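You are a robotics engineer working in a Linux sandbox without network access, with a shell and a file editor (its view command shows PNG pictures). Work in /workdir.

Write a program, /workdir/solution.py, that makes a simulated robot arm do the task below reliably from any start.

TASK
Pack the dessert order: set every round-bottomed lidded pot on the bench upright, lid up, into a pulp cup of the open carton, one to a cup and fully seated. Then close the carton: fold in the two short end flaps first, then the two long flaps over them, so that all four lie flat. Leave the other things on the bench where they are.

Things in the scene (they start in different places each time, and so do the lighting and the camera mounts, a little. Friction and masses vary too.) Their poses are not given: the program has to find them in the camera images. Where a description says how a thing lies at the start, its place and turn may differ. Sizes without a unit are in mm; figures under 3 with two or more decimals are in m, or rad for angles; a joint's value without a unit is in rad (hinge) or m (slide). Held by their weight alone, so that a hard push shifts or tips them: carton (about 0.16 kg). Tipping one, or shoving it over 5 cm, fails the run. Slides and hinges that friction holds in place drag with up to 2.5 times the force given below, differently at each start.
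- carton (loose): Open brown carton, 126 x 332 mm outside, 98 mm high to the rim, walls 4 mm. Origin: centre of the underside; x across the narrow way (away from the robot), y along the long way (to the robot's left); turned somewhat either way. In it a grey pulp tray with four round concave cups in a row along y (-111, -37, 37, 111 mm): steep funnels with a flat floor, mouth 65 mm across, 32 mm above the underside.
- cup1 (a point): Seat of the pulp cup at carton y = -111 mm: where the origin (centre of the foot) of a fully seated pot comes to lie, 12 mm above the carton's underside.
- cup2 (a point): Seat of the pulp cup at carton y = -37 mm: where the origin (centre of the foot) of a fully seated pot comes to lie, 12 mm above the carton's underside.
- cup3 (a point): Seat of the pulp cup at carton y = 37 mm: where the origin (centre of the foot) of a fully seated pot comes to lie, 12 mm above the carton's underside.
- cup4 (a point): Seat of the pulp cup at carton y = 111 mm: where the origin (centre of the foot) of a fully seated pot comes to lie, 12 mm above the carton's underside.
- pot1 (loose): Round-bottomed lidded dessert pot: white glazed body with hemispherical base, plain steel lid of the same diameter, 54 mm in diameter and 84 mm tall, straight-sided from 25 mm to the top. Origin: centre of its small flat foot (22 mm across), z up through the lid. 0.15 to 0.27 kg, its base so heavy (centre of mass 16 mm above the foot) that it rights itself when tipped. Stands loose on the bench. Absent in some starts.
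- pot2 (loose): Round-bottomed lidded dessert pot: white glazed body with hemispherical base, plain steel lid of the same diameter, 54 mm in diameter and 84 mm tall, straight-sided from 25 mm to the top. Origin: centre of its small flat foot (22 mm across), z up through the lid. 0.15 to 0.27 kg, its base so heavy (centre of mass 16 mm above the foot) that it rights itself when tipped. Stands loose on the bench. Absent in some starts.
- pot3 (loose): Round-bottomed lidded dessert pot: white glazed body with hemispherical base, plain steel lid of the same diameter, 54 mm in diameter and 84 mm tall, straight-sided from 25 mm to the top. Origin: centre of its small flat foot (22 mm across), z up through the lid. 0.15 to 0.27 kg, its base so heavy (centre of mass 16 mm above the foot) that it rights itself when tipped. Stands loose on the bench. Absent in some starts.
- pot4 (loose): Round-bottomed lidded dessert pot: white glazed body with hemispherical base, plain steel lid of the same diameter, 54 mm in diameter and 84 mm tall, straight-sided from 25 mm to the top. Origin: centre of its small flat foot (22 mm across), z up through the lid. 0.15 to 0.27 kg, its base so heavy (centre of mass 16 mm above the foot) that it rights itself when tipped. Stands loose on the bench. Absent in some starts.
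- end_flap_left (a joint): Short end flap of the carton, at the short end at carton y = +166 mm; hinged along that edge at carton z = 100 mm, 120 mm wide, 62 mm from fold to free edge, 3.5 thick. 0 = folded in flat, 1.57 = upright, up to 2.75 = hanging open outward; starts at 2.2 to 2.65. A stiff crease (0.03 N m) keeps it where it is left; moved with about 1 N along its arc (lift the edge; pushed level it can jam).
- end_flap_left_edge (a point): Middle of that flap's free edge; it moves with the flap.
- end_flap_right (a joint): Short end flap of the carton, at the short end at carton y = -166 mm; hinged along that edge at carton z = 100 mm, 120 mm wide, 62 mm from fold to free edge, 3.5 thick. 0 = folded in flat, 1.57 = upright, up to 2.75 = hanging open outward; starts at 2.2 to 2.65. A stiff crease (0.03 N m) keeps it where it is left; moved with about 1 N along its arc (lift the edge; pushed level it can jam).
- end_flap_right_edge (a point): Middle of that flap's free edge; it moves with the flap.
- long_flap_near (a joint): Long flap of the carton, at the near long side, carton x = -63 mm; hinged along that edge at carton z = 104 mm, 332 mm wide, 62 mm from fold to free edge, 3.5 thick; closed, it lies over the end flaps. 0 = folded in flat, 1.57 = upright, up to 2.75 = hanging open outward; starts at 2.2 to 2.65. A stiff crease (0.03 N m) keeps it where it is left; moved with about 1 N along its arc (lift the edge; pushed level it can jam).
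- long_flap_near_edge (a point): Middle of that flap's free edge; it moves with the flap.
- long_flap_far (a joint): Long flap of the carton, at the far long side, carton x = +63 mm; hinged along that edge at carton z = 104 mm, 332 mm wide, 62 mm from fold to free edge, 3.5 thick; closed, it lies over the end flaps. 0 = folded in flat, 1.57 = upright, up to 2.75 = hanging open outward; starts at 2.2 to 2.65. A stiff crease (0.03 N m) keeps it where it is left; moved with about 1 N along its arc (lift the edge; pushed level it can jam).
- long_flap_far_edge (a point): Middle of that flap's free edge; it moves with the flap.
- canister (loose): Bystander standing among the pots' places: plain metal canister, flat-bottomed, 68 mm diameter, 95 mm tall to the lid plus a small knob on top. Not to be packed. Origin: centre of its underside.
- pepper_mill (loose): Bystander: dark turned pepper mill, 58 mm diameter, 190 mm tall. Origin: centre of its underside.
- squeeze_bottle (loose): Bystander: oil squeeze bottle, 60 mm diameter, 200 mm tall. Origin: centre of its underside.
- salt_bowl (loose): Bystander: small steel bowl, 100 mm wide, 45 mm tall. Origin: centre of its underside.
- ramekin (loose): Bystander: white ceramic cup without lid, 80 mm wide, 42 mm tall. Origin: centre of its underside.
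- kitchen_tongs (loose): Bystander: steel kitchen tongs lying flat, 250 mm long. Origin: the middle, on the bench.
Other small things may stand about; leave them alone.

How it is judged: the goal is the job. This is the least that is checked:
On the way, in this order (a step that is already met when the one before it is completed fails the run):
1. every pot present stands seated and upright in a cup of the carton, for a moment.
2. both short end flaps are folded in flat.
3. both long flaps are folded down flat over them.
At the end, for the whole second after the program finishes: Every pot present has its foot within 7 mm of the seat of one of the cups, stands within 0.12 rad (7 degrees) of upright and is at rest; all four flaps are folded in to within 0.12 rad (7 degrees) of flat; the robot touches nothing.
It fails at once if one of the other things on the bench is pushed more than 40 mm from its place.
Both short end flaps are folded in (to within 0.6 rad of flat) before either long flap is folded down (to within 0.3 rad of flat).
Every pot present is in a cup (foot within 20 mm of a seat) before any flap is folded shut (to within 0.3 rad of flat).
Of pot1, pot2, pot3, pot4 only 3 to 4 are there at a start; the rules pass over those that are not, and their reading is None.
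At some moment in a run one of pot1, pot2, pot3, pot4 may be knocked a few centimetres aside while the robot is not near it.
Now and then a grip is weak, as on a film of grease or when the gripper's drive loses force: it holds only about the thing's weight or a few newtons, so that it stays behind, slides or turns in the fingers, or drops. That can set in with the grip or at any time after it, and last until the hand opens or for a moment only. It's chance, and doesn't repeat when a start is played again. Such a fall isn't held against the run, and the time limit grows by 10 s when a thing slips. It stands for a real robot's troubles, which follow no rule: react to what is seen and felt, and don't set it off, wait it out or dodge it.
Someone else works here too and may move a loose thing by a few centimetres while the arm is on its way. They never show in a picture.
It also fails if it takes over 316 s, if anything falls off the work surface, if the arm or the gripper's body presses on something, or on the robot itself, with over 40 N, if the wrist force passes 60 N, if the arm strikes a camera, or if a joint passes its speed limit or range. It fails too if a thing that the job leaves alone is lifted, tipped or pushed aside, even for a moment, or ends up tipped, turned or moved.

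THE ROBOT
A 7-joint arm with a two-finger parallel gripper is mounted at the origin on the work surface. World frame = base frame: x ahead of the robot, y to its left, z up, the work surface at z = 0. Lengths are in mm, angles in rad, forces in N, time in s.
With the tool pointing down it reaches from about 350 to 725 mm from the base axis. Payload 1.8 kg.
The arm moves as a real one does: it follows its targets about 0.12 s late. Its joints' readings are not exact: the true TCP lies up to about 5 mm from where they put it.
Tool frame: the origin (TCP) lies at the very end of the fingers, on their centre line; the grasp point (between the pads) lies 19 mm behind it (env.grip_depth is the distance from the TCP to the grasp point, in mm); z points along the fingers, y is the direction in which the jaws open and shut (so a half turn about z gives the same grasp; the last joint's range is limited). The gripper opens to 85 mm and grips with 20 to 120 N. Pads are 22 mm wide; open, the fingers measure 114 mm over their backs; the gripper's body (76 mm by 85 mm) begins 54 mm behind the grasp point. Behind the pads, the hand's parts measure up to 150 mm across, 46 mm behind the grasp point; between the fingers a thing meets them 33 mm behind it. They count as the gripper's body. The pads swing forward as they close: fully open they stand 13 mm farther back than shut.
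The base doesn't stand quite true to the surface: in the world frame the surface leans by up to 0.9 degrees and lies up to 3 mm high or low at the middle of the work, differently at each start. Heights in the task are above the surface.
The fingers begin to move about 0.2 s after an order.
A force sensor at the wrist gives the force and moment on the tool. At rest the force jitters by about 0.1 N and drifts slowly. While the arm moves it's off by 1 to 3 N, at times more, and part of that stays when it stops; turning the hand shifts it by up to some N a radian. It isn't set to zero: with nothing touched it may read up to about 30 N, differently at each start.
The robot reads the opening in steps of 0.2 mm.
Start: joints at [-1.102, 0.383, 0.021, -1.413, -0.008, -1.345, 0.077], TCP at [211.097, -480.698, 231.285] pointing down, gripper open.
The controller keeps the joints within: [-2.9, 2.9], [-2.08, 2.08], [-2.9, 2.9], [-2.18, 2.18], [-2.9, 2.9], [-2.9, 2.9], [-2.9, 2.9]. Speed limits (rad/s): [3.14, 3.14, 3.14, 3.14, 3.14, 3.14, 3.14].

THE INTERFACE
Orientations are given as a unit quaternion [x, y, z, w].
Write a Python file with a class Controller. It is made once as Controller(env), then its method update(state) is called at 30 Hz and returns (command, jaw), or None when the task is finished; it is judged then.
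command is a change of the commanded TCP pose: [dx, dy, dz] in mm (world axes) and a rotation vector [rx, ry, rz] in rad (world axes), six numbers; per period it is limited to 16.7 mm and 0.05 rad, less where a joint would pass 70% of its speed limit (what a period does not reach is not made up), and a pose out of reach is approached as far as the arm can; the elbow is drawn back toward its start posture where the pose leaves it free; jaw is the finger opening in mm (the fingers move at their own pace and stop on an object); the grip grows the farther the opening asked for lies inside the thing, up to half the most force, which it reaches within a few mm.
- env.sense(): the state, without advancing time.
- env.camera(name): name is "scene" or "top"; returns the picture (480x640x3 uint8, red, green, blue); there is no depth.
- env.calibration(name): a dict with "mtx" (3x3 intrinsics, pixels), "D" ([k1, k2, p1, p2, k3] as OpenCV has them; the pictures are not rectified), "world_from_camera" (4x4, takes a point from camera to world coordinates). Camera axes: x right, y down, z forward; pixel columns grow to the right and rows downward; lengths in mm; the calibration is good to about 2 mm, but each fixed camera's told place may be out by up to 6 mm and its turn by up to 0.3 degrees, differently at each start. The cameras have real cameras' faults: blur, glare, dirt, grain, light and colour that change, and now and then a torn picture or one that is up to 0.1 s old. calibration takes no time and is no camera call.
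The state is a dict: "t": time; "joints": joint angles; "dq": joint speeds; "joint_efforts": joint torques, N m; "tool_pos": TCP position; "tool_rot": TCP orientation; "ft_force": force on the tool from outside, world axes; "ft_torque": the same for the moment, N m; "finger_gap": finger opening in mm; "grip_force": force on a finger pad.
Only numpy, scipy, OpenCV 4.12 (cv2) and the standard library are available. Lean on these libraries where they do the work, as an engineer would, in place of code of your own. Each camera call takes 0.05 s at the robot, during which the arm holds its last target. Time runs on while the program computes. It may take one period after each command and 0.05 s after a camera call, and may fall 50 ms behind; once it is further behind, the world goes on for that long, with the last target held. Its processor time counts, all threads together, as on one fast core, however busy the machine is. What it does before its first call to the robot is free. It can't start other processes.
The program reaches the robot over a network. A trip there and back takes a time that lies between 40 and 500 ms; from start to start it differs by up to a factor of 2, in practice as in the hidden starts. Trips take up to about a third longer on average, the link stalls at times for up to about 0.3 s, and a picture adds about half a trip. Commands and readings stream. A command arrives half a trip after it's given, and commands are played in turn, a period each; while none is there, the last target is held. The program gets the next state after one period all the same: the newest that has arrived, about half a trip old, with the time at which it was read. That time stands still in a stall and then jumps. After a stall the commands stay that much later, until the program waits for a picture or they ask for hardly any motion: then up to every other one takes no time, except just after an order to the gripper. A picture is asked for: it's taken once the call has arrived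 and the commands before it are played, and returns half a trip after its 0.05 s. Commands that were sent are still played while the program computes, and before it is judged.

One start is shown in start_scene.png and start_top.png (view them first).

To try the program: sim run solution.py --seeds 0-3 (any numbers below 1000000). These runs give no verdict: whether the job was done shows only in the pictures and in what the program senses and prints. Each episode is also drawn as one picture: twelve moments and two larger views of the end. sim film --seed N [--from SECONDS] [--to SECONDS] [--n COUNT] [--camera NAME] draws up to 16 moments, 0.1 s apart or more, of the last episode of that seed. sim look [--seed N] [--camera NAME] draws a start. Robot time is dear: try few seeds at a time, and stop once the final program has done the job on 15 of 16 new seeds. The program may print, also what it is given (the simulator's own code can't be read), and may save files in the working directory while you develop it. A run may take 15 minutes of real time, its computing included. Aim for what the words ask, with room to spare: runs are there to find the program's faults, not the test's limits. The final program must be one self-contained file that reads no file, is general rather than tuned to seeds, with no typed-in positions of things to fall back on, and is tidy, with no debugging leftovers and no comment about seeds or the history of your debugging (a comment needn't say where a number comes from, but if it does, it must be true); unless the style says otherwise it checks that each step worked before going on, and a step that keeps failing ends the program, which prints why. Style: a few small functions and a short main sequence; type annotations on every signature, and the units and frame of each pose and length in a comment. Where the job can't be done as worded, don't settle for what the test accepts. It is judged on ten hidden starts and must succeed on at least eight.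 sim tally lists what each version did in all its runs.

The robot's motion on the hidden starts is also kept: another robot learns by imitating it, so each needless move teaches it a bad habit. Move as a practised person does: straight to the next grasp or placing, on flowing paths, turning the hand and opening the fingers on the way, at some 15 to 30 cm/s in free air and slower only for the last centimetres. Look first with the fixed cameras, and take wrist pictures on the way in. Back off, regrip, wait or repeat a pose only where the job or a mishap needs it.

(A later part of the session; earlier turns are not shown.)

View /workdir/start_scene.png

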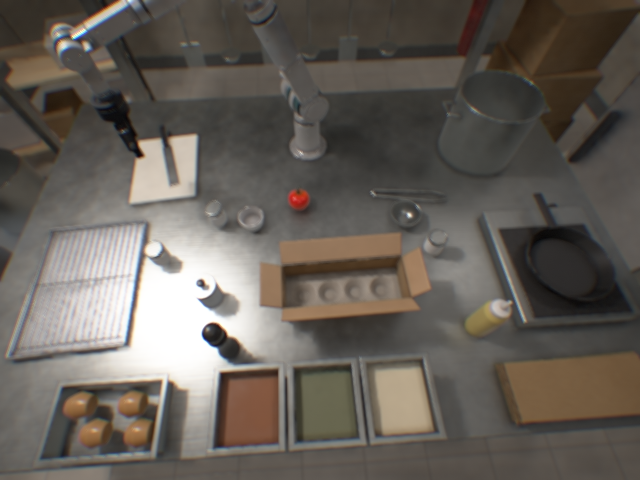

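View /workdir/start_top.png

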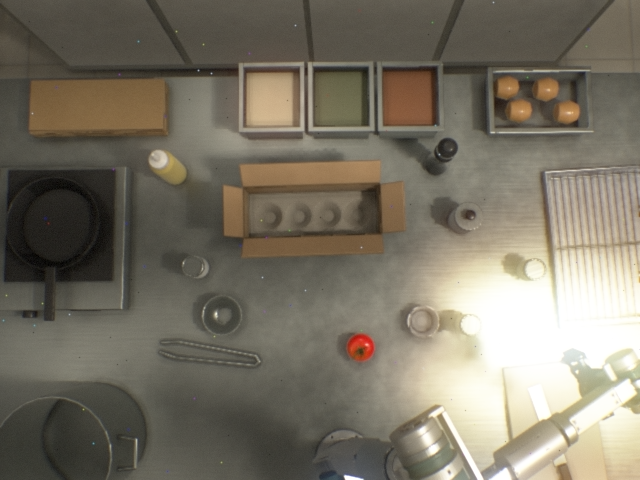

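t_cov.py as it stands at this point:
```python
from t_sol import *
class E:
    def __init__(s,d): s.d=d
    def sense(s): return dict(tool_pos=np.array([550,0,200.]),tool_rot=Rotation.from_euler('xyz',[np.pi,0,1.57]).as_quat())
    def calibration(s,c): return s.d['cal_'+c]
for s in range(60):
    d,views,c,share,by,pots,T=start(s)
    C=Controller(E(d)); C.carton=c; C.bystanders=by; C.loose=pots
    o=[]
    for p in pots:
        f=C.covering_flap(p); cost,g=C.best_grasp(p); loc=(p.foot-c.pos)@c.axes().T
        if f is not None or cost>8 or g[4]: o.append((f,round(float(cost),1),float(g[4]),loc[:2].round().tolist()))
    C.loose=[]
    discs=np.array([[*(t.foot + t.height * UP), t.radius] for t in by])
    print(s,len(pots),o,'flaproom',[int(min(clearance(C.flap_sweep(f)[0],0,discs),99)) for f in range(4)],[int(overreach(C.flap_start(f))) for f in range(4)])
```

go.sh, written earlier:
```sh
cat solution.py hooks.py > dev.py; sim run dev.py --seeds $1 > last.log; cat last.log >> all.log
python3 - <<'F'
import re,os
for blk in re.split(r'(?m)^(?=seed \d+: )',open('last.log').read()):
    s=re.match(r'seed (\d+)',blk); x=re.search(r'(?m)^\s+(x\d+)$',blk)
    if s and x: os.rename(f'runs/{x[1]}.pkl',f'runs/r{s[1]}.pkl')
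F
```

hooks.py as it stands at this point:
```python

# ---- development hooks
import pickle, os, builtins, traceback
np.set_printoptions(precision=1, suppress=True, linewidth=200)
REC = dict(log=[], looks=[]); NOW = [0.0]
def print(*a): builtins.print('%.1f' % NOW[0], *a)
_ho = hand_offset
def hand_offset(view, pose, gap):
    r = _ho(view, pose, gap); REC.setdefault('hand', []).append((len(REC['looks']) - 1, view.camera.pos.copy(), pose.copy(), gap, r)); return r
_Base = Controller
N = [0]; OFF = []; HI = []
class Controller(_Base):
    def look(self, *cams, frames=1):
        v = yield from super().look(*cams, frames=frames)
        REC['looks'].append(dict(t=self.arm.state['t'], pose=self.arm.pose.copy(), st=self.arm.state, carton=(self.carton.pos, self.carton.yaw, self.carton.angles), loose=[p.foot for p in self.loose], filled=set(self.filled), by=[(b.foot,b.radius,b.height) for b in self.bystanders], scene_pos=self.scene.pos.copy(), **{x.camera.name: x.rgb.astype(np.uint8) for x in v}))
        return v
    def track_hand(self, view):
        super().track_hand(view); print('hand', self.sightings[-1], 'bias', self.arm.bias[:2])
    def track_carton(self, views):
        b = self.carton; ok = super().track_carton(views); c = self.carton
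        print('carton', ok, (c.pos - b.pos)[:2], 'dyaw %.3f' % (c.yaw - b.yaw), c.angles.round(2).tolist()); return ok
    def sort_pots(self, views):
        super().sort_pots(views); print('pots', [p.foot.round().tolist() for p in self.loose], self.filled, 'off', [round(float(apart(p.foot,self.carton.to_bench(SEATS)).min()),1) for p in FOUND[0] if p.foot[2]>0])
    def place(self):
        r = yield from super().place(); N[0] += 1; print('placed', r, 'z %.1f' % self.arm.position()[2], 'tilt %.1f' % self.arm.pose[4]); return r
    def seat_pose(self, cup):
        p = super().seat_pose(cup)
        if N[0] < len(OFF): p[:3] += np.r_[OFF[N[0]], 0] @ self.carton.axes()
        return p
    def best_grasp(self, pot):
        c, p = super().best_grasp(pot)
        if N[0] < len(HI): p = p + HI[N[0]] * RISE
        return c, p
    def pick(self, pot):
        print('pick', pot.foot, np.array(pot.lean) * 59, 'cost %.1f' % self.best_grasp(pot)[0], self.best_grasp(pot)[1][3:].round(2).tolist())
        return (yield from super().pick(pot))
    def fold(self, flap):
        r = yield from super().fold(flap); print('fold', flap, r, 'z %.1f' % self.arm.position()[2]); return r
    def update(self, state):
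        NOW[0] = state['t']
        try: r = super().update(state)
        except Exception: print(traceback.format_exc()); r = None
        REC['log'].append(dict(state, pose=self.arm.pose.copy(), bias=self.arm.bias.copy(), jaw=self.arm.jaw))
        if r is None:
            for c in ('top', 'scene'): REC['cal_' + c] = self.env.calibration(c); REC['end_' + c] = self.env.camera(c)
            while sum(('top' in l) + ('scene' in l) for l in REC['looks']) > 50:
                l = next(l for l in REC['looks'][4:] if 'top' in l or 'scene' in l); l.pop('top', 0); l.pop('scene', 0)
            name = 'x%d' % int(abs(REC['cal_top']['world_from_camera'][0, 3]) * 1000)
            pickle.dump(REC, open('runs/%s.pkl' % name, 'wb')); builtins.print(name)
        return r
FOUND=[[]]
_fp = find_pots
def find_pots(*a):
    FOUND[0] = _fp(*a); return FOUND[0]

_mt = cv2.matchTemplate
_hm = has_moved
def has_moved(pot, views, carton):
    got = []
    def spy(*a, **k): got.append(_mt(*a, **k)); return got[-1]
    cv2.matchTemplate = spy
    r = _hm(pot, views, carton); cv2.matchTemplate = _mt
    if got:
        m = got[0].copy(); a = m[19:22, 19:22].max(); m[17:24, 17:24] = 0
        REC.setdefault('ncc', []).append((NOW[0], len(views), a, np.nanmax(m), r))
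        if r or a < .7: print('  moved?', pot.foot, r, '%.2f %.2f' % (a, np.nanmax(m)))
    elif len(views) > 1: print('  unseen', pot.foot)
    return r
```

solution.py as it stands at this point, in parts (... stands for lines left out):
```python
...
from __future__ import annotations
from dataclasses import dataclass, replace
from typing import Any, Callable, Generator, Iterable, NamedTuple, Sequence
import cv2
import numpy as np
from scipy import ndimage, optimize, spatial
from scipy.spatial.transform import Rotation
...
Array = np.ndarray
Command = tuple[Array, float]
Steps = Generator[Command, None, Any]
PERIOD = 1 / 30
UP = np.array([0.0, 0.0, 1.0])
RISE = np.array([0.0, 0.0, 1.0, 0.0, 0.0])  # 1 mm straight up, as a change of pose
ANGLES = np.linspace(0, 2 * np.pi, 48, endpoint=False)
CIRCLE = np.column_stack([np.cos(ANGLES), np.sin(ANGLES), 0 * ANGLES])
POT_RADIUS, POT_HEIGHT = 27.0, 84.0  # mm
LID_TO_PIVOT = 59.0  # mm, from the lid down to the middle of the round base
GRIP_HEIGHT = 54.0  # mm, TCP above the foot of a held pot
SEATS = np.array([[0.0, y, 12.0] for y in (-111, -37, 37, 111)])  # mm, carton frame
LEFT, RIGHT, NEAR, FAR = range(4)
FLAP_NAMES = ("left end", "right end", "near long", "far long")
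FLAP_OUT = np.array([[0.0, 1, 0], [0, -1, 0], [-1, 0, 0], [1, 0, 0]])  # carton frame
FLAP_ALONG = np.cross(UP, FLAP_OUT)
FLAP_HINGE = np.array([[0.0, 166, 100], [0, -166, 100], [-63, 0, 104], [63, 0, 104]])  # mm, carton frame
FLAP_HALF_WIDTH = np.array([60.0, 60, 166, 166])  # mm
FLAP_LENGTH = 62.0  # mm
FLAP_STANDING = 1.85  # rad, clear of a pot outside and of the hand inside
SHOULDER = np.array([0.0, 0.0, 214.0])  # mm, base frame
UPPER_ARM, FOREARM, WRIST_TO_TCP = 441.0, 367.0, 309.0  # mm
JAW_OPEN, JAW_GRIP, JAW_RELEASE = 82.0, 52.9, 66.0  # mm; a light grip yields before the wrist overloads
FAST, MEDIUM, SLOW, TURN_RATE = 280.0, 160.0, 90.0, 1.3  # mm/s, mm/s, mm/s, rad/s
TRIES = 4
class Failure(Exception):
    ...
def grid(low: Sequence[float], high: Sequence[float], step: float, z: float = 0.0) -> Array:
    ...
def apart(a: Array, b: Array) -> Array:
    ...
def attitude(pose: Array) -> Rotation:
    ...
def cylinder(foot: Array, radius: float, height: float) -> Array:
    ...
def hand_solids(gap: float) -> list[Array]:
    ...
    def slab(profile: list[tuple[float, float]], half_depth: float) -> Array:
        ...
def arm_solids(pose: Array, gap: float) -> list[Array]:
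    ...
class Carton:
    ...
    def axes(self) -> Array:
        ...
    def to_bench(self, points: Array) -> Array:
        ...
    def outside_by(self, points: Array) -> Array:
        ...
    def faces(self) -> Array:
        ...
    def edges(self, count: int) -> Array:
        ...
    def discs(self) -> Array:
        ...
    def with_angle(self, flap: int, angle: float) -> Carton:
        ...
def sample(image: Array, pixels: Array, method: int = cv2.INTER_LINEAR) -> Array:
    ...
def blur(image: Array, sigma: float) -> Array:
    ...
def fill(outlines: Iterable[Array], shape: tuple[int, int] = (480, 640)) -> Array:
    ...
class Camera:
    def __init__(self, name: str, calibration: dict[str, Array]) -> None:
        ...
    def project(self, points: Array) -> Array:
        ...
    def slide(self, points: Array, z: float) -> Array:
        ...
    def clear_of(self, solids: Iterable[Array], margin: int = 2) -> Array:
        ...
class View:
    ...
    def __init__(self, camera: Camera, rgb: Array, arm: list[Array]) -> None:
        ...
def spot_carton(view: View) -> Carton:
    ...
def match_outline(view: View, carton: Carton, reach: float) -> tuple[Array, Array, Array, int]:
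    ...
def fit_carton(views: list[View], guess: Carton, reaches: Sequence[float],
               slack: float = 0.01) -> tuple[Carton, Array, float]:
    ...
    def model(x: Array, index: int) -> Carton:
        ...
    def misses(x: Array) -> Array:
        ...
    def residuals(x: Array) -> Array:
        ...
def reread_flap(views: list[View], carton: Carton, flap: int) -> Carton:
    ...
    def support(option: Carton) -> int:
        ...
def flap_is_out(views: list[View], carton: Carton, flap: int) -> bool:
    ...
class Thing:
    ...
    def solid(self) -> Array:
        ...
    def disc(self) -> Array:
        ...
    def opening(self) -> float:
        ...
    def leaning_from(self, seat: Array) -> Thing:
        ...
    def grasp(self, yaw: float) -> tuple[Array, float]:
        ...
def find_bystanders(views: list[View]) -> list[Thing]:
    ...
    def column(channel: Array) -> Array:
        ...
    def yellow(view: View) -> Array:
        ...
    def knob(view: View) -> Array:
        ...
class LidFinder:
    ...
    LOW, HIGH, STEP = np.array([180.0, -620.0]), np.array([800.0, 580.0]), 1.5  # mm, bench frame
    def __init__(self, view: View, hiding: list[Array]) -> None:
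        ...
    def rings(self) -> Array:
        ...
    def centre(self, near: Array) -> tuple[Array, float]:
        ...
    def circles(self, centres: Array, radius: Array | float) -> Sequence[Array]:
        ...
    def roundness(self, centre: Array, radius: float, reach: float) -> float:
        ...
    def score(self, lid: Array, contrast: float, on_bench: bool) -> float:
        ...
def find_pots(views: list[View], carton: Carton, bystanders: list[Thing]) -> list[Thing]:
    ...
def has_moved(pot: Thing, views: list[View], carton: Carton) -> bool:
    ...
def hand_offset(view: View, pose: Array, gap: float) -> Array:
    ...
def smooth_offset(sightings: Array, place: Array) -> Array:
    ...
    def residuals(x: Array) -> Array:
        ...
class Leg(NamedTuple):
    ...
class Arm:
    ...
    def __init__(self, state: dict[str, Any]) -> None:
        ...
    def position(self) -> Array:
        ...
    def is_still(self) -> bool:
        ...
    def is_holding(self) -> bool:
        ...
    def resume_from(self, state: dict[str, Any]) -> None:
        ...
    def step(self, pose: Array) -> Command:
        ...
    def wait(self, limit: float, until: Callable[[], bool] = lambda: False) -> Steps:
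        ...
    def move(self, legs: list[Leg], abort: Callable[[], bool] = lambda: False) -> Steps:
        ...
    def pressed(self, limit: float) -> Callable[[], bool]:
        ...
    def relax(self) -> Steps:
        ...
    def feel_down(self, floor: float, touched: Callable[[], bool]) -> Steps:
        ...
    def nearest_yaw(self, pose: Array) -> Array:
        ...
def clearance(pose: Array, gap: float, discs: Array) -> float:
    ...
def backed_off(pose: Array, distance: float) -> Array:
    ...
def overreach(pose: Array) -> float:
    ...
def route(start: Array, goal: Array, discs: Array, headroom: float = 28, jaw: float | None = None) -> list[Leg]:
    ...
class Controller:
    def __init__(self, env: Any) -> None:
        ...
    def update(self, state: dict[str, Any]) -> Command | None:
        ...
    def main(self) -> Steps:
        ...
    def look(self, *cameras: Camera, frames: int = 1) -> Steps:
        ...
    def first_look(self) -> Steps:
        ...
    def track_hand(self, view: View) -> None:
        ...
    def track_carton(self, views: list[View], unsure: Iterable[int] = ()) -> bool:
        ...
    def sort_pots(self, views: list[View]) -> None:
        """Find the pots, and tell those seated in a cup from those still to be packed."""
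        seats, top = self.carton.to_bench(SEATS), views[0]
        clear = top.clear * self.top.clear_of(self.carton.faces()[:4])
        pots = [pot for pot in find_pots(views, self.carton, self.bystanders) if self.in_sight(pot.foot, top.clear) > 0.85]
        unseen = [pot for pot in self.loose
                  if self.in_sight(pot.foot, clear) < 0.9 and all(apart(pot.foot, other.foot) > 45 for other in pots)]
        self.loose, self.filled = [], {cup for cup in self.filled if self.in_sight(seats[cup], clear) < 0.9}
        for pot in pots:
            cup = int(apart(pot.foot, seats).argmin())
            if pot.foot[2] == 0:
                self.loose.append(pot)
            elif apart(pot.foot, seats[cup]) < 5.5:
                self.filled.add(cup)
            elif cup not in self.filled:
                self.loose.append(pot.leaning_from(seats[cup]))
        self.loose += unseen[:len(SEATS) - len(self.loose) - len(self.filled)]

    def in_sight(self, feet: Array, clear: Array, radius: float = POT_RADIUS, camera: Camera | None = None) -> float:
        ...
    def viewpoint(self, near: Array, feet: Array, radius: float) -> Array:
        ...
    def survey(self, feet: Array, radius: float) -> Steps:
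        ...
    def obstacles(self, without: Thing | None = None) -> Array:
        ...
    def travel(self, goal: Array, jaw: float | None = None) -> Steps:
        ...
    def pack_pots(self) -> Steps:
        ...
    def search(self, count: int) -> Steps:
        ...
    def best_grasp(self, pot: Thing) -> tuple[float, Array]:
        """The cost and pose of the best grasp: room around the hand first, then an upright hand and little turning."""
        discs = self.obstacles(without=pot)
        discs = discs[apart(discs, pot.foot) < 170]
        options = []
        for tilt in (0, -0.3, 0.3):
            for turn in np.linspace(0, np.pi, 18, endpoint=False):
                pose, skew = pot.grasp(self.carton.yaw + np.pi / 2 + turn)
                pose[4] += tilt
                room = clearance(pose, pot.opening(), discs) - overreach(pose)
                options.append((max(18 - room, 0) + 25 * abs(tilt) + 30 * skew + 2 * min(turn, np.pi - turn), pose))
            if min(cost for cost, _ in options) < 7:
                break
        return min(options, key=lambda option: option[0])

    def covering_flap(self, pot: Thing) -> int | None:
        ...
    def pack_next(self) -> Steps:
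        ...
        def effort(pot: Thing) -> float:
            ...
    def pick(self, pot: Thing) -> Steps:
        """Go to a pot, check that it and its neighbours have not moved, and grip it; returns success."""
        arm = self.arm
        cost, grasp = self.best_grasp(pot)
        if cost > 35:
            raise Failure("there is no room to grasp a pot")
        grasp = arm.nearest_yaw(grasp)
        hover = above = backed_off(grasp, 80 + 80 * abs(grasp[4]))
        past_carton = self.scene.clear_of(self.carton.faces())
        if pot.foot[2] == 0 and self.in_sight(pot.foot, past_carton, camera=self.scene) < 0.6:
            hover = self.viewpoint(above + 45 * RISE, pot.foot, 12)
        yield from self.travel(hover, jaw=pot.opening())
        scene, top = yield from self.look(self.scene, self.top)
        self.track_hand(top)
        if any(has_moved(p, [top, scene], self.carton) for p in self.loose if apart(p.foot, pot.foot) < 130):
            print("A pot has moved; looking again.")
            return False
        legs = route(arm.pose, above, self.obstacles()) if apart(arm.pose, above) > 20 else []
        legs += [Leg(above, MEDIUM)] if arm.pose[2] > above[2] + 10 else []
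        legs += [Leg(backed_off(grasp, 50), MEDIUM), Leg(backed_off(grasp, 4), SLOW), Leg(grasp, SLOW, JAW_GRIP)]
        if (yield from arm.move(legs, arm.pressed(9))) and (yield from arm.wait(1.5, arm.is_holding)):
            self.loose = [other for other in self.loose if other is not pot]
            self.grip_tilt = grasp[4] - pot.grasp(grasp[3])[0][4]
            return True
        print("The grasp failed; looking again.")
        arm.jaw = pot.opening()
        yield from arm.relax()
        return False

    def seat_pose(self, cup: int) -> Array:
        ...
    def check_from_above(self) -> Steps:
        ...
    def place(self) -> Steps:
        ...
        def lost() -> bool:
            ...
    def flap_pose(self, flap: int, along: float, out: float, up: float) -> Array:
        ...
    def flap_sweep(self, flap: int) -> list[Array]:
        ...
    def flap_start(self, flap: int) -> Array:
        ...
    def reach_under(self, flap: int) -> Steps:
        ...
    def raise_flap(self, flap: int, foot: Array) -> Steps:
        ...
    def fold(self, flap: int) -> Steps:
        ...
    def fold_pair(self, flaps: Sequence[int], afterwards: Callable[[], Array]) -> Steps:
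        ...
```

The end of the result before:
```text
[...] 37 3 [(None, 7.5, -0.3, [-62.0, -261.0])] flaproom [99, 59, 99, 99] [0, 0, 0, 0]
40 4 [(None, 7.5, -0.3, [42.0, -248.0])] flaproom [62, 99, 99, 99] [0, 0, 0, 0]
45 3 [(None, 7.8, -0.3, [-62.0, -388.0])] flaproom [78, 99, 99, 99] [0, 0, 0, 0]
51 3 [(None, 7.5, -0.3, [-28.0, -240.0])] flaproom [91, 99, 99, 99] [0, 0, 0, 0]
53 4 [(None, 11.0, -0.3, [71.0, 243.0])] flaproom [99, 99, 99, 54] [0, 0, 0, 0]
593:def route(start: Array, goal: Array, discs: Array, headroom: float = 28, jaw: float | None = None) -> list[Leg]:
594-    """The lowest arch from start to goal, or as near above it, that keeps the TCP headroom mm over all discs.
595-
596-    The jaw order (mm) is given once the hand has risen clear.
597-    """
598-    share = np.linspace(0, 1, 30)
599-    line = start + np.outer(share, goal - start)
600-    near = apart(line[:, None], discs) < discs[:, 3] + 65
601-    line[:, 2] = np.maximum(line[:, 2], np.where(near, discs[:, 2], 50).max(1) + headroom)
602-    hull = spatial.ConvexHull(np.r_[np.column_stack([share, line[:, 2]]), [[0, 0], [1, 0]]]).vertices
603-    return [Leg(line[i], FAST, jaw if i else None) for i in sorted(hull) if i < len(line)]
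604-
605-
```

```bash
cd /workdir && cat > ed.py <<'F'
s=open('solution.py').read()
def rep(a,b):
    global s
    assert s.count(a)==1,(s.count(a),a)
    s=s.replace(a,b)
rep("options.append((max(18 - room, 0) + 25 * abs(tilt) + 30 * skew + 2 * min(turn, np.pi - turn), pose))",
"""cramped = max(18 - room, 0) + max(4 - room, 0)
                options.append((cramped + 25 * abs(tilt) + 30 * skew + 2 * min(turn, np.pi - turn), pose))""")
rep('''        cost, grasp = self.best_grasp(pot)
        if cost > 35:
            raise Failure("there is no room to grasp a pot")
        grasp = arm.nearest_yaw(grasp)
''','''        grasp = arm.nearest_yaw(self.best_grasp(pot)[1])
        if clearance(grasp, pot.opening(), self.obstacles(without=pot)) < -8 or overreach(grasp) > 20:
            raise Failure("a pot is out of reach or leaves no room to grasp it")
''')
open('solution.py','w').write(s)
s=open('hooks.py').read()
s=s.replace("def track_carton(self, views):","def track_carton(self, views, unsure=()):").replace("super().track_carton(views)","super().track_carton(views, unsure)")
open('hooks.py','w').write(s)
F
python3 ed.py; OMP_NUM_THREADS=1 python3 t_cov.py | grep -v '\[\] fl' | head -4; bash go.sh 36,7,1; cat last.log
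```

```text
1 3 [(1, 25.5, 0.3, [-34.0, -238.0])] flaproom [99, 30, 99, 99] [0, 0, 0, 0]
7 4 [(None, 20.3, 0.3, [-139.0, 143.0])] flaproom [90, 99, 99, 97] [0, 0, 0, 0]
8 4 [(None, 8.3, 0.3, [-17.0, 241.0])] flaproom [99, 99, 99, 47] [0, 0, 0, 0]
9 4 [(3, 23.1, 0.0, [145.0, -160.0])] flaproom [99, 74, 99, 99] [0, 0, 0, 0]
seed 36: ran (53.23 s, 0.68 s of it while the program computed)
  peaks (forces smoothed over 0.04 s; joint_speed as a share of its limit): {'wrist_N': 14.1, 'joint_speed': 0.41}
  printed:
    0.0 hand [ 214.1 -479.6   -4.    -8.3] bias [-3.9 -8.1]
    0.0 pots [[434.0, 310.0, 0.0], [542.0, -218.0, 0.0], [478.0, -396.0, 0.0]] set() off []
    0.0 pick [ 477.5 -396.     0. ] [0. 0.] cost 0.7 [1.74, 0.0]
    2.5 hand [ 477.4 -389.7   -1.7   -7.4] bias [-2.4 -7.5]
    6.4 hand [566.5 -91.7  -1.1  -2. ] bias [-1.4 -5.1]
    6.4 carton True [ 0.1 -0.3] dyaw 0.002 [2.55, 2.37, 2.41, 2.47]
    8.9 placed True z 63.3 tilt 0.0
    8.9 pick [ 542.5 -217.5    0. ] [0. 0.] cost 17.2 [1.39, -0.3]
    10.5 hand [ 536.5 -243.7   -0.1   -3. ] bias [-1.2 -4.1]
    15.0 hand [580.1 -13.8   0.2  -3.4] bias [-0.6 -3.3]
    15.0 carton True [0.3 1. ] dyaw -0.001 [2.52, 2.33, 2.42, 2.46]
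    17.8 placed True z 64.2 tilt 0.3
    17.8 pick [433.5 310.5   0. ] [0. 0.] cost 0.0 [1.39, 0.0]
    20.0 hand [434.2 312.5  -1.4  -1.1] bias [-1.5 -1. ]
    24.0 hand [605.4 124.3  -0.1  -3. ] bias [-0.2 -2.6]
    24.0 carton True [ 0.1 -2.2] dyaw -0.000 [2.52, 2.28, 2.42, 2.43]
    26.9 placed True z 63.1 tilt 0.0
    28.6 carton True [-0.1  1.5] dyaw -0.001 [2.54, 2.29, 2.42, 2.48]
    28.6 pots [] {0, 1, 3} off [1.4, 1.0, 0.8]
    33.2 fold 0 True z 99.0
    38.2 fold 1 True z 100.1
    40.5 carton True [0.7 0.4] dyaw 0.005 [0.0, -0.0, 2.41, 2.48]
    45.6 fold 2 True z 103.9
    50.4 fold 3 True z 103.2
    51.3 carton True [-1.1  0.1] dyaw -0.003 [0.0, 0.0, -0.0, -0.0]
    51.3 Packed 3 pots and closed the carton.
    x408676
seed 7: ran (63.49 s, 0.68 s of it while the program computed)
  peaks (forces smoothed over 0.04 s; joint_speed as a share of its limit): {'wrist_N': 14.15, 'joint_speed': 0.33}; upsets: ['pot2 knocked at 31.2 s']
  printed:
    0.0 hand [ 217.2 -475.6   -1.8   -5.9] bias [-1.7 -5.8]
    0.0 pots [[443.0, -276.0, 0.0], [536.0, -188.0, 0.0], [337.0, -300.0, 0.0], [350.0, 344.0, 0.0]] set() off []
    0.0 pick [ 337.  -300.5    0. ] [0. 0.] cost 0.0 [1.66, 0.0]
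    2.6 hand [ 332.2 -299.8    1.7   -2.2] bias [-0.1 -2.9]
    7.4 hand [512.1 106.2  -0.8  -2.9] bias [-0.7 -2.8]
    7.4 carton True [-0.3 -0.2] dyaw 0.001 [2.52, 2.45, 2.55, 2.24]
    9.7 placed True z 71.3 tilt 0.0
    9.7 pick [ 443.  -276.5    0. ] [0. 0.] cost 0.0 [1.66, 0.0]
    12.3 hand [ 444.3 -273.3    1.5   -2.8] bias [ 0.8 -3. ]
    16.9 hand [503.3 179.2  -0.6  -1.7] bias [-0.5 -2.1]
    16.9 carton True [-0.  -0.2] dyaw 0.001 [2.51, 2.45, 2.54, 2.24]
    19.3 placed True z 71.8 tilt 0.0
    19.3 pick [ 536.  -187.5    0. ] [0. 0.] cost 0.0 [1.66, 0.0]
    21.4 hand [ 536.8 -182.9    0.3   -3.5] bias [ 0.5 -2.9]
    25.8 hand [497.4 251.1  -1.7  -0.9] bias [-1.  -1.6]
    25.8 carton True [0.7 0.1] dyaw -0.002 [2.51, 2.45, 2.56, 2.22]
    28.1 placed True z 70.7 tilt 0.0
    28.1 pick [349.5 343.5   0. ] [0. 0.] cost 19.5 [3.23, 0.3]
    30.6 hand [319.3 343.2  -3.1  -2.4] bias [-2.3 -2.1]
    35.5 hand [496.9 325.8  -1.6  -1.4] bias [-1.7 -1.4]
    35.5 carton True [-0.4 -0. ] dyaw -0.002 [2.5, 2.46, 2.56, 2.22]
    38.4 placed True z 63.6 tilt -0.3
    39.6 carton True [0.5 0.1] dyaw -0.006 [2.53, 2.45, 2.55, 2.23]
    39.6 pots [] {0, 1, 2, 3} off [2.8, 1.4, 1.6, 0.9]
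    44.2 fold 0 True z 104.1
    49.3 fold 1 True z 101.3
    51.6 carton True [ 1.1 -1.4] dyaw 0.002 [0.0, -0.0, 2.55, 2.2]
    56.1 fold 2 True z 106.7
    60.3 fold 3 True z 106.9
    61.4 carton True [-0.3  0.2] dyaw 0.003 [0.0, 0.0, -0.0, 0.0]
    61.4 Packed 4 pots and closed the carton.
    x350696
seed 1: ran (59.94 s, 1.02 s of it while the program computed)
  peaks (forces smoothed over 0.04 s; joint_speed as a share of its limit): {'wrist_N': 12.53, 'joint_speed': 0.44}; upsets: ['pot2 knocked at 41.4 s']
  printed:
    0.0 hand [ 215.2 -478.8   -5.9    6.4] bias [-5.7  6.3]
    0.0 pots [[371.0, 320.0, 0.0], [549.0, -286.0, 0.0], [606.0, -228.0, 0.0]] set() off []
    0.0 pick [ 549.  -286.5    0. ] [0. 0.] cost 2.8 [3.53, 0.0]
    3.4 hand [ 550.  -295.4   -4.9    9.9] bias [-5.   8.2]
    7.7 hand [ 618.5 -100.8   -4.4    6. ] bias [-4.6  6.3]
    7.7 carton True [-0.1  0.6] dyaw 0.000 [2.28, 2.59, 2.55, 2.56]
    10.5 placed True z 64.3 tilt 0.0
    10.5 pick [371.  320.5   0. ] [0. 0.] cost 0.0 [1.78, 0.0]
    13.2 hand [375.  310.4  -3.7  11.5] bias [-3.9  8.2]
    17.2 hand [569.7 112.6  -3.9   8.9] bias [-3.8  8.7]
    17.2 carton True [ 1.1 -0.1] dyaw 0.002 [2.28, 2.59, 2.56, 2.54]
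    20.2 placed True z 62.3 tilt 0.0
    20.2 Raising the right end flap to get at a pot.
    25.8 carton True [-0.2 -0.7] dyaw 0.005 [2.28, 1.84, 2.54, 2.59]
    25.8 pots [[606.0, -228.0, 0.0]] {0, 3} off [2.1]
    25.8 carton True [-0.  -0.1] dyaw 0.001 [2.29, 1.83, 2.54, 2.61]
    25.8 pots [[606.0, -228.0, 0.0]] {0, 3} off [2.0]
    25.8 pick [ 605.5 -228.     0. ] [0. 0.] cost 2.7 [1.79, 0.0]
    28.2 hand [ 609.6 -235.6   -4.5    9.4] bias [-4.5  8.6]
    28.2   unseen [ 605.5 -228.     0. ]
    32.3 hand [602.7 -34.   -3.1   8.6] bias [-4.   8.8]
    32.3 carton True [-0.   0.6] dyaw -0.001 [2.28, 1.83, 2.55, 2.58]
    35.0 placed True z 65.0 tilt 0.0
    36.8 carton True [ 0.  -0.4] dyaw -0.002 [2.27, 1.83, 2.55, 2.63]
    36.8 pots [] {0, 1, 3} off [1.8, 1.9, 2.4]
    41.0 fold 0 True z 97.6
    45.8 fold 1 True z 96.9
    47.7 carton True [-3.1  4.7] dyaw -0.016 [0.0, -0.0, 2.57, 2.61]
    52.1 fold 2 True z 101.7
    57.0 fold 3 True z 101.0
    57.9 carton True [-1.2 -0.2] dyaw 0.007 [0.0, 0.0, -0.0, -0.0]
    57.9 Packed 3 pots and closed the carton.
    x384086
seed 1 drawn, picture: /workdir/pics/film_82_1.png
seed 7 drawn, picture: /workdir/pics/film_82_7.png
seed 36 drawn, picture: /workdir/pics/film_82_36.png
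3 run
```

```bash
cd /workdir && cat > ed.py <<'F'
s=open('solution.py').read()
def rep(a,b):
    global s
    assert s.count(a)==1,(s.count(a),a)
    s=s.replace(a,b)
rep('''        legs += [Leg(above, MEDIUM)] if arm.pose[2] > above[2] + 10 else []
        legs += [Leg(backed_off(grasp, 50), MEDIUM), Leg(backed_off(grasp, 4), SLOW), Leg(grasp, SLOW, JAW_GRIP)]
''','''        legs += [Leg(above, MEDIUM), Leg(backed_off(grasp, 50), MEDIUM), Leg(backed_off(grasp, 4), SLOW),
                 Leg(grasp, SLOW, JAW_GRIP)]
''')
rep("self.loose += unseen[:len(SEATS) - len(self.loose) - len(self.filled)]","self.loose = (self.loose + unseen)[:len(SEATS) - len(self.filled)]")
open('solution.py','w').write(s)
s=open('hooks.py').read()
s=s.replace("        REC['log'].append(","""        if r is not None and self.arm.jaw == JAW_GRIP:
            o = self.carton.outside_by(self.arm.position()); z = self.arm.position()[2]
            if N[0] in DROP and z > 120 and o < DROP[N[0]]: DROP[N[0]] = 1e9; r = (r[0], 62.0)
        REC['log'].append(""").replace("HI = []","HI = []; DROP = {0: 190, 2: 5, 4: -30}")
open('hooks.py','w').write(s)
F
python3 ed.py; bash go.sh 12; cat last.log
```

```text
seed 12: ran (92.15 s, 3.26 s of it while the program computed)
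  peaks (forces smoothed over 0.04 s; joint_speed as a share of its limit): {'wrist_N': 13.66, 'joint_speed': 0.51}; upsets: ['pot2 knocked at 15.7 s']
  printed:
    0.0 hand [ 215.1 -477.9   -2.     2.1] bias [-2.   2.1]
    0.0 pots [[413.0, -313.0, 0.0], [321.0, -340.0, 0.0], [504.0, -253.0, 0.0], [471.0, 300.0, 0.0]] set() off []
    0.0 pick [ 321. -340.    0.] [0. 0.] cost 0.7 [4.39, 0.0]
    2.3 hand [ 319.2 -344.8    7.5   -1.8] bias [-1.3 -0.9]
    5.5 placed False z 214.4 tilt 0.0
    5.5 Lost the pot; looking for it.
    7.1 carton True [ 1. -0.] dyaw 0.008 [2.5, 2.6, 2.39, 2.29]
    7.1 pots [[413.0, -313.0, 0.0], [450.0, -194.0, 0.0], [504.0, -253.0, 0.0], [471.0, 299.0, 0.0]] set() off []
    7.1 carton True [ 0.1 -0.2] dyaw -0.001 [2.5, 2.6, 2.4, 2.29]
    7.1 pots [[413.0, -313.0, 0.0], [450.0, -192.0, 0.0], [504.0, -253.0, 0.0], [470.0, 300.0, 0.0]] set() off []
    7.1 pick [ 504. -253.    0.] [0. 0.] cost 0.0 [1.61, 0.0]
    9.8 hand [ 505.3 -253.4    0.2    4.3] bias [-0.1  2.9]
    13.2 hand [554.9 -68.7  -0.    2.3] bias [0.  2.4]
    13.2 carton True [0.  0.4] dyaw 0.000 [2.49, 2.59, 2.39, 2.28]
    15.9 placed True z 64.9 tilt 0.0
    15.9 pick [ 413. -313.    0.] [0. 0.] cost 0.7 [1.96, 0.0]
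    17.9 hand [ 413.8 -313.3    0.     0.2] bias [-0.2  1.7]
    17.9   moved? [ 450.5 -192.5    0. ] True 0.34 0.42
    17.9 A pot has moved; looking again.
    19.4 carton True [ 0.2 -0.1] dyaw 0.000 [2.5, 2.6, 2.39, 2.28]
    19.4 pots [[414.0, -313.0, 0.0], [450.0, -192.0, 0.0], [544.0, 310.0, 0.0]] {0} off [1.0]
    19.4 carton True [0. 0.] dyaw 0.000 [2.5, 2.6, 2.39, 2.28]
    19.4 pots [[414.0, -313.0, 0.0], [450.0, -192.0, 0.0], [544.0, 310.0, 0.0]] {0} off [1.0]
    19.4 pick [ 413.5 -313.     0. ] [0. 0.] cost 0.7 [1.96, 0.0]
    21.5 hand [ 413.4 -315.2    0.5    1.7] bias [0.  1.7]
    25.0 placed False z 226.0 tilt 0.0
    25.0 Lost the pot; looking for it.
    26.3 carton True [-1.5  4.9] dyaw -0.003 [2.5, 2.6, 2.39, 2.3]
    26.3 pots [[450.0, -193.0, 0.0], [543.0, 310.0, 0.0], [565.0, -6.0, 12.0]] {0} off [1.4, 24.1]
    26.3 carton True [-0.1 -0. ] dyaw -0.000 [2.5, 2.6, 2.38, 2.3]
    26.3 pots [[450.0, -193.0, 0.0], [544.0, 310.0, 0.0], [565.0, -6.0, 12.0]] {0} off [1.2, 24.1]
    26.3 pick [564.9  -5.7  12. ] [ 13.3 -20.1] cost 28.1 [1.95, -0.11]
    28.9 hand [562.9  -2.4   3.   -1.9] bias [0.8 1.4]
    32.4 hand [549.5   9.1   1.5   5.6] bias [1.2 2.2]
    32.4 carton True [-0.3  0.1] dyaw 0.001 [2.49, 2.6, 2.38, 2.4]
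    35.7 placed True z 67.8 tilt -0.3
    35.7 pick [ 449.5 -193.     0. ] [0. 0.] cost 5.7 [3.7, 0.0]
    37.8 hand [ 449.4 -194.3   -0.2    2.2] bias [0.4 2. ]
    42.3 hand [547.9  87.9   2.5   0.7] bias [1.7 1.7]
    42.3 carton True [-7.1  1.6] dyaw 0.018 [2.48, 2.62, 2.37, 2.43]
    42.7 placed False z 216.1 tilt 0.0
    42.7 Lost the pot; looking for it.
    43.9 carton True [ 1. -0.] dyaw -0.004 [2.5, 2.62, 2.39, 2.45]
    43.9 pots [[554.0, 87.0, 12.0], [544.0, 310.0, 0.0]] {0, 1} off [1.5, 3.4, 12.3]
    44.4 carton True [ 0.  -0.1] dyaw -0.000 [2.51, 2.62, 2.39, 2.47]
    44.4 pots [[554.0, 88.0, 12.0], [544.0, 310.0, 0.0]] {0, 1} off [1.0, 2.6, 12.1]
    44.4 pick [554.  88.  12.] [11.9 -2. ] cost 21.5 [4.24, -0.06]
    46.0 hand [551.1  92.6   4.6   6.8] bias [2.1 2.4]
    49.0 The grasp failed; looking again.
    50.3 carton True [-0.1 -0.1] dyaw -0.000 [2.5, 2.61, 2.38, 2.48]
    50.3 pots [[544.0, 310.0, 0.0], [552.0, 87.0, 12.0]] {0, 1} off [1.3, 2.2, 10.4]
    50.3 carton True [0.  0.1] dyaw 0.000 [2.49, 2.62, 2.38, 2.48]
    50.3 pots [[544.0, 310.0, 0.0], [553.0, 88.0, 12.0]] {0, 1} off [1.4, 2.2, 11.1]
    50.3 pick [552.9  88.   12. ] [10.9 -2. ] cost 20.2 [2.32, -0.15]
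    53.1 hand [556.5  77.    2.1   3.2] bias [2.1 2.8]
    56.3 hand [538.4  86.3   2.7   5.5] bias [2.2 3.2]
    56.3 carton True [-1. -0.] dyaw 0.004 [2.49, 2.62, 2.37, 2.45]
    59.5 placed True z 66.8 tilt -0.0
    59.5 pick [544. 310.   0.] [0. 0.] cost 7.5 [1.62, 0.3]
    61.2 hand [542.2 337.1   2.2   6.1] bias [2.7 5.3]
    64.7 hand [532.7 161.4   2.    3.9] bias [2.1 4.1]
    64.7 carton True [-3.2  0.5] dyaw 0.008 [2.48, 2.62, 2.38, 2.44]
    67.3 placed True z 66.0 tilt -0.3
    68.6 carton True [ 0.7 -0.4] dyaw -0.003 [2.49, 2.61, 2.4, 2.47]
    68.6 pots [] {0, 1, 2, 3} off [0.9, 5.1, 2.2, 3.0]
    73.1 fold 0 True z 99.2
    78.5 fold 1 True z 101.2
    80.8 carton True [0.7 0.2] dyaw 0.003 [-0.0, -0.0, 2.41, 2.47]
    84.9 fold 2 True z 104.2
    89.3 fold 3 True z 104.5
    90.2 carton True [-1.3 -0. ] dyaw 0.000 [0.0, 0.0, -0.0, -0.0]
    90.2 Packed 4 pots and closed the carton.
    x369037
seed 12 drawn, picture: /workdir/pics/film_83_12.png
1 run
```

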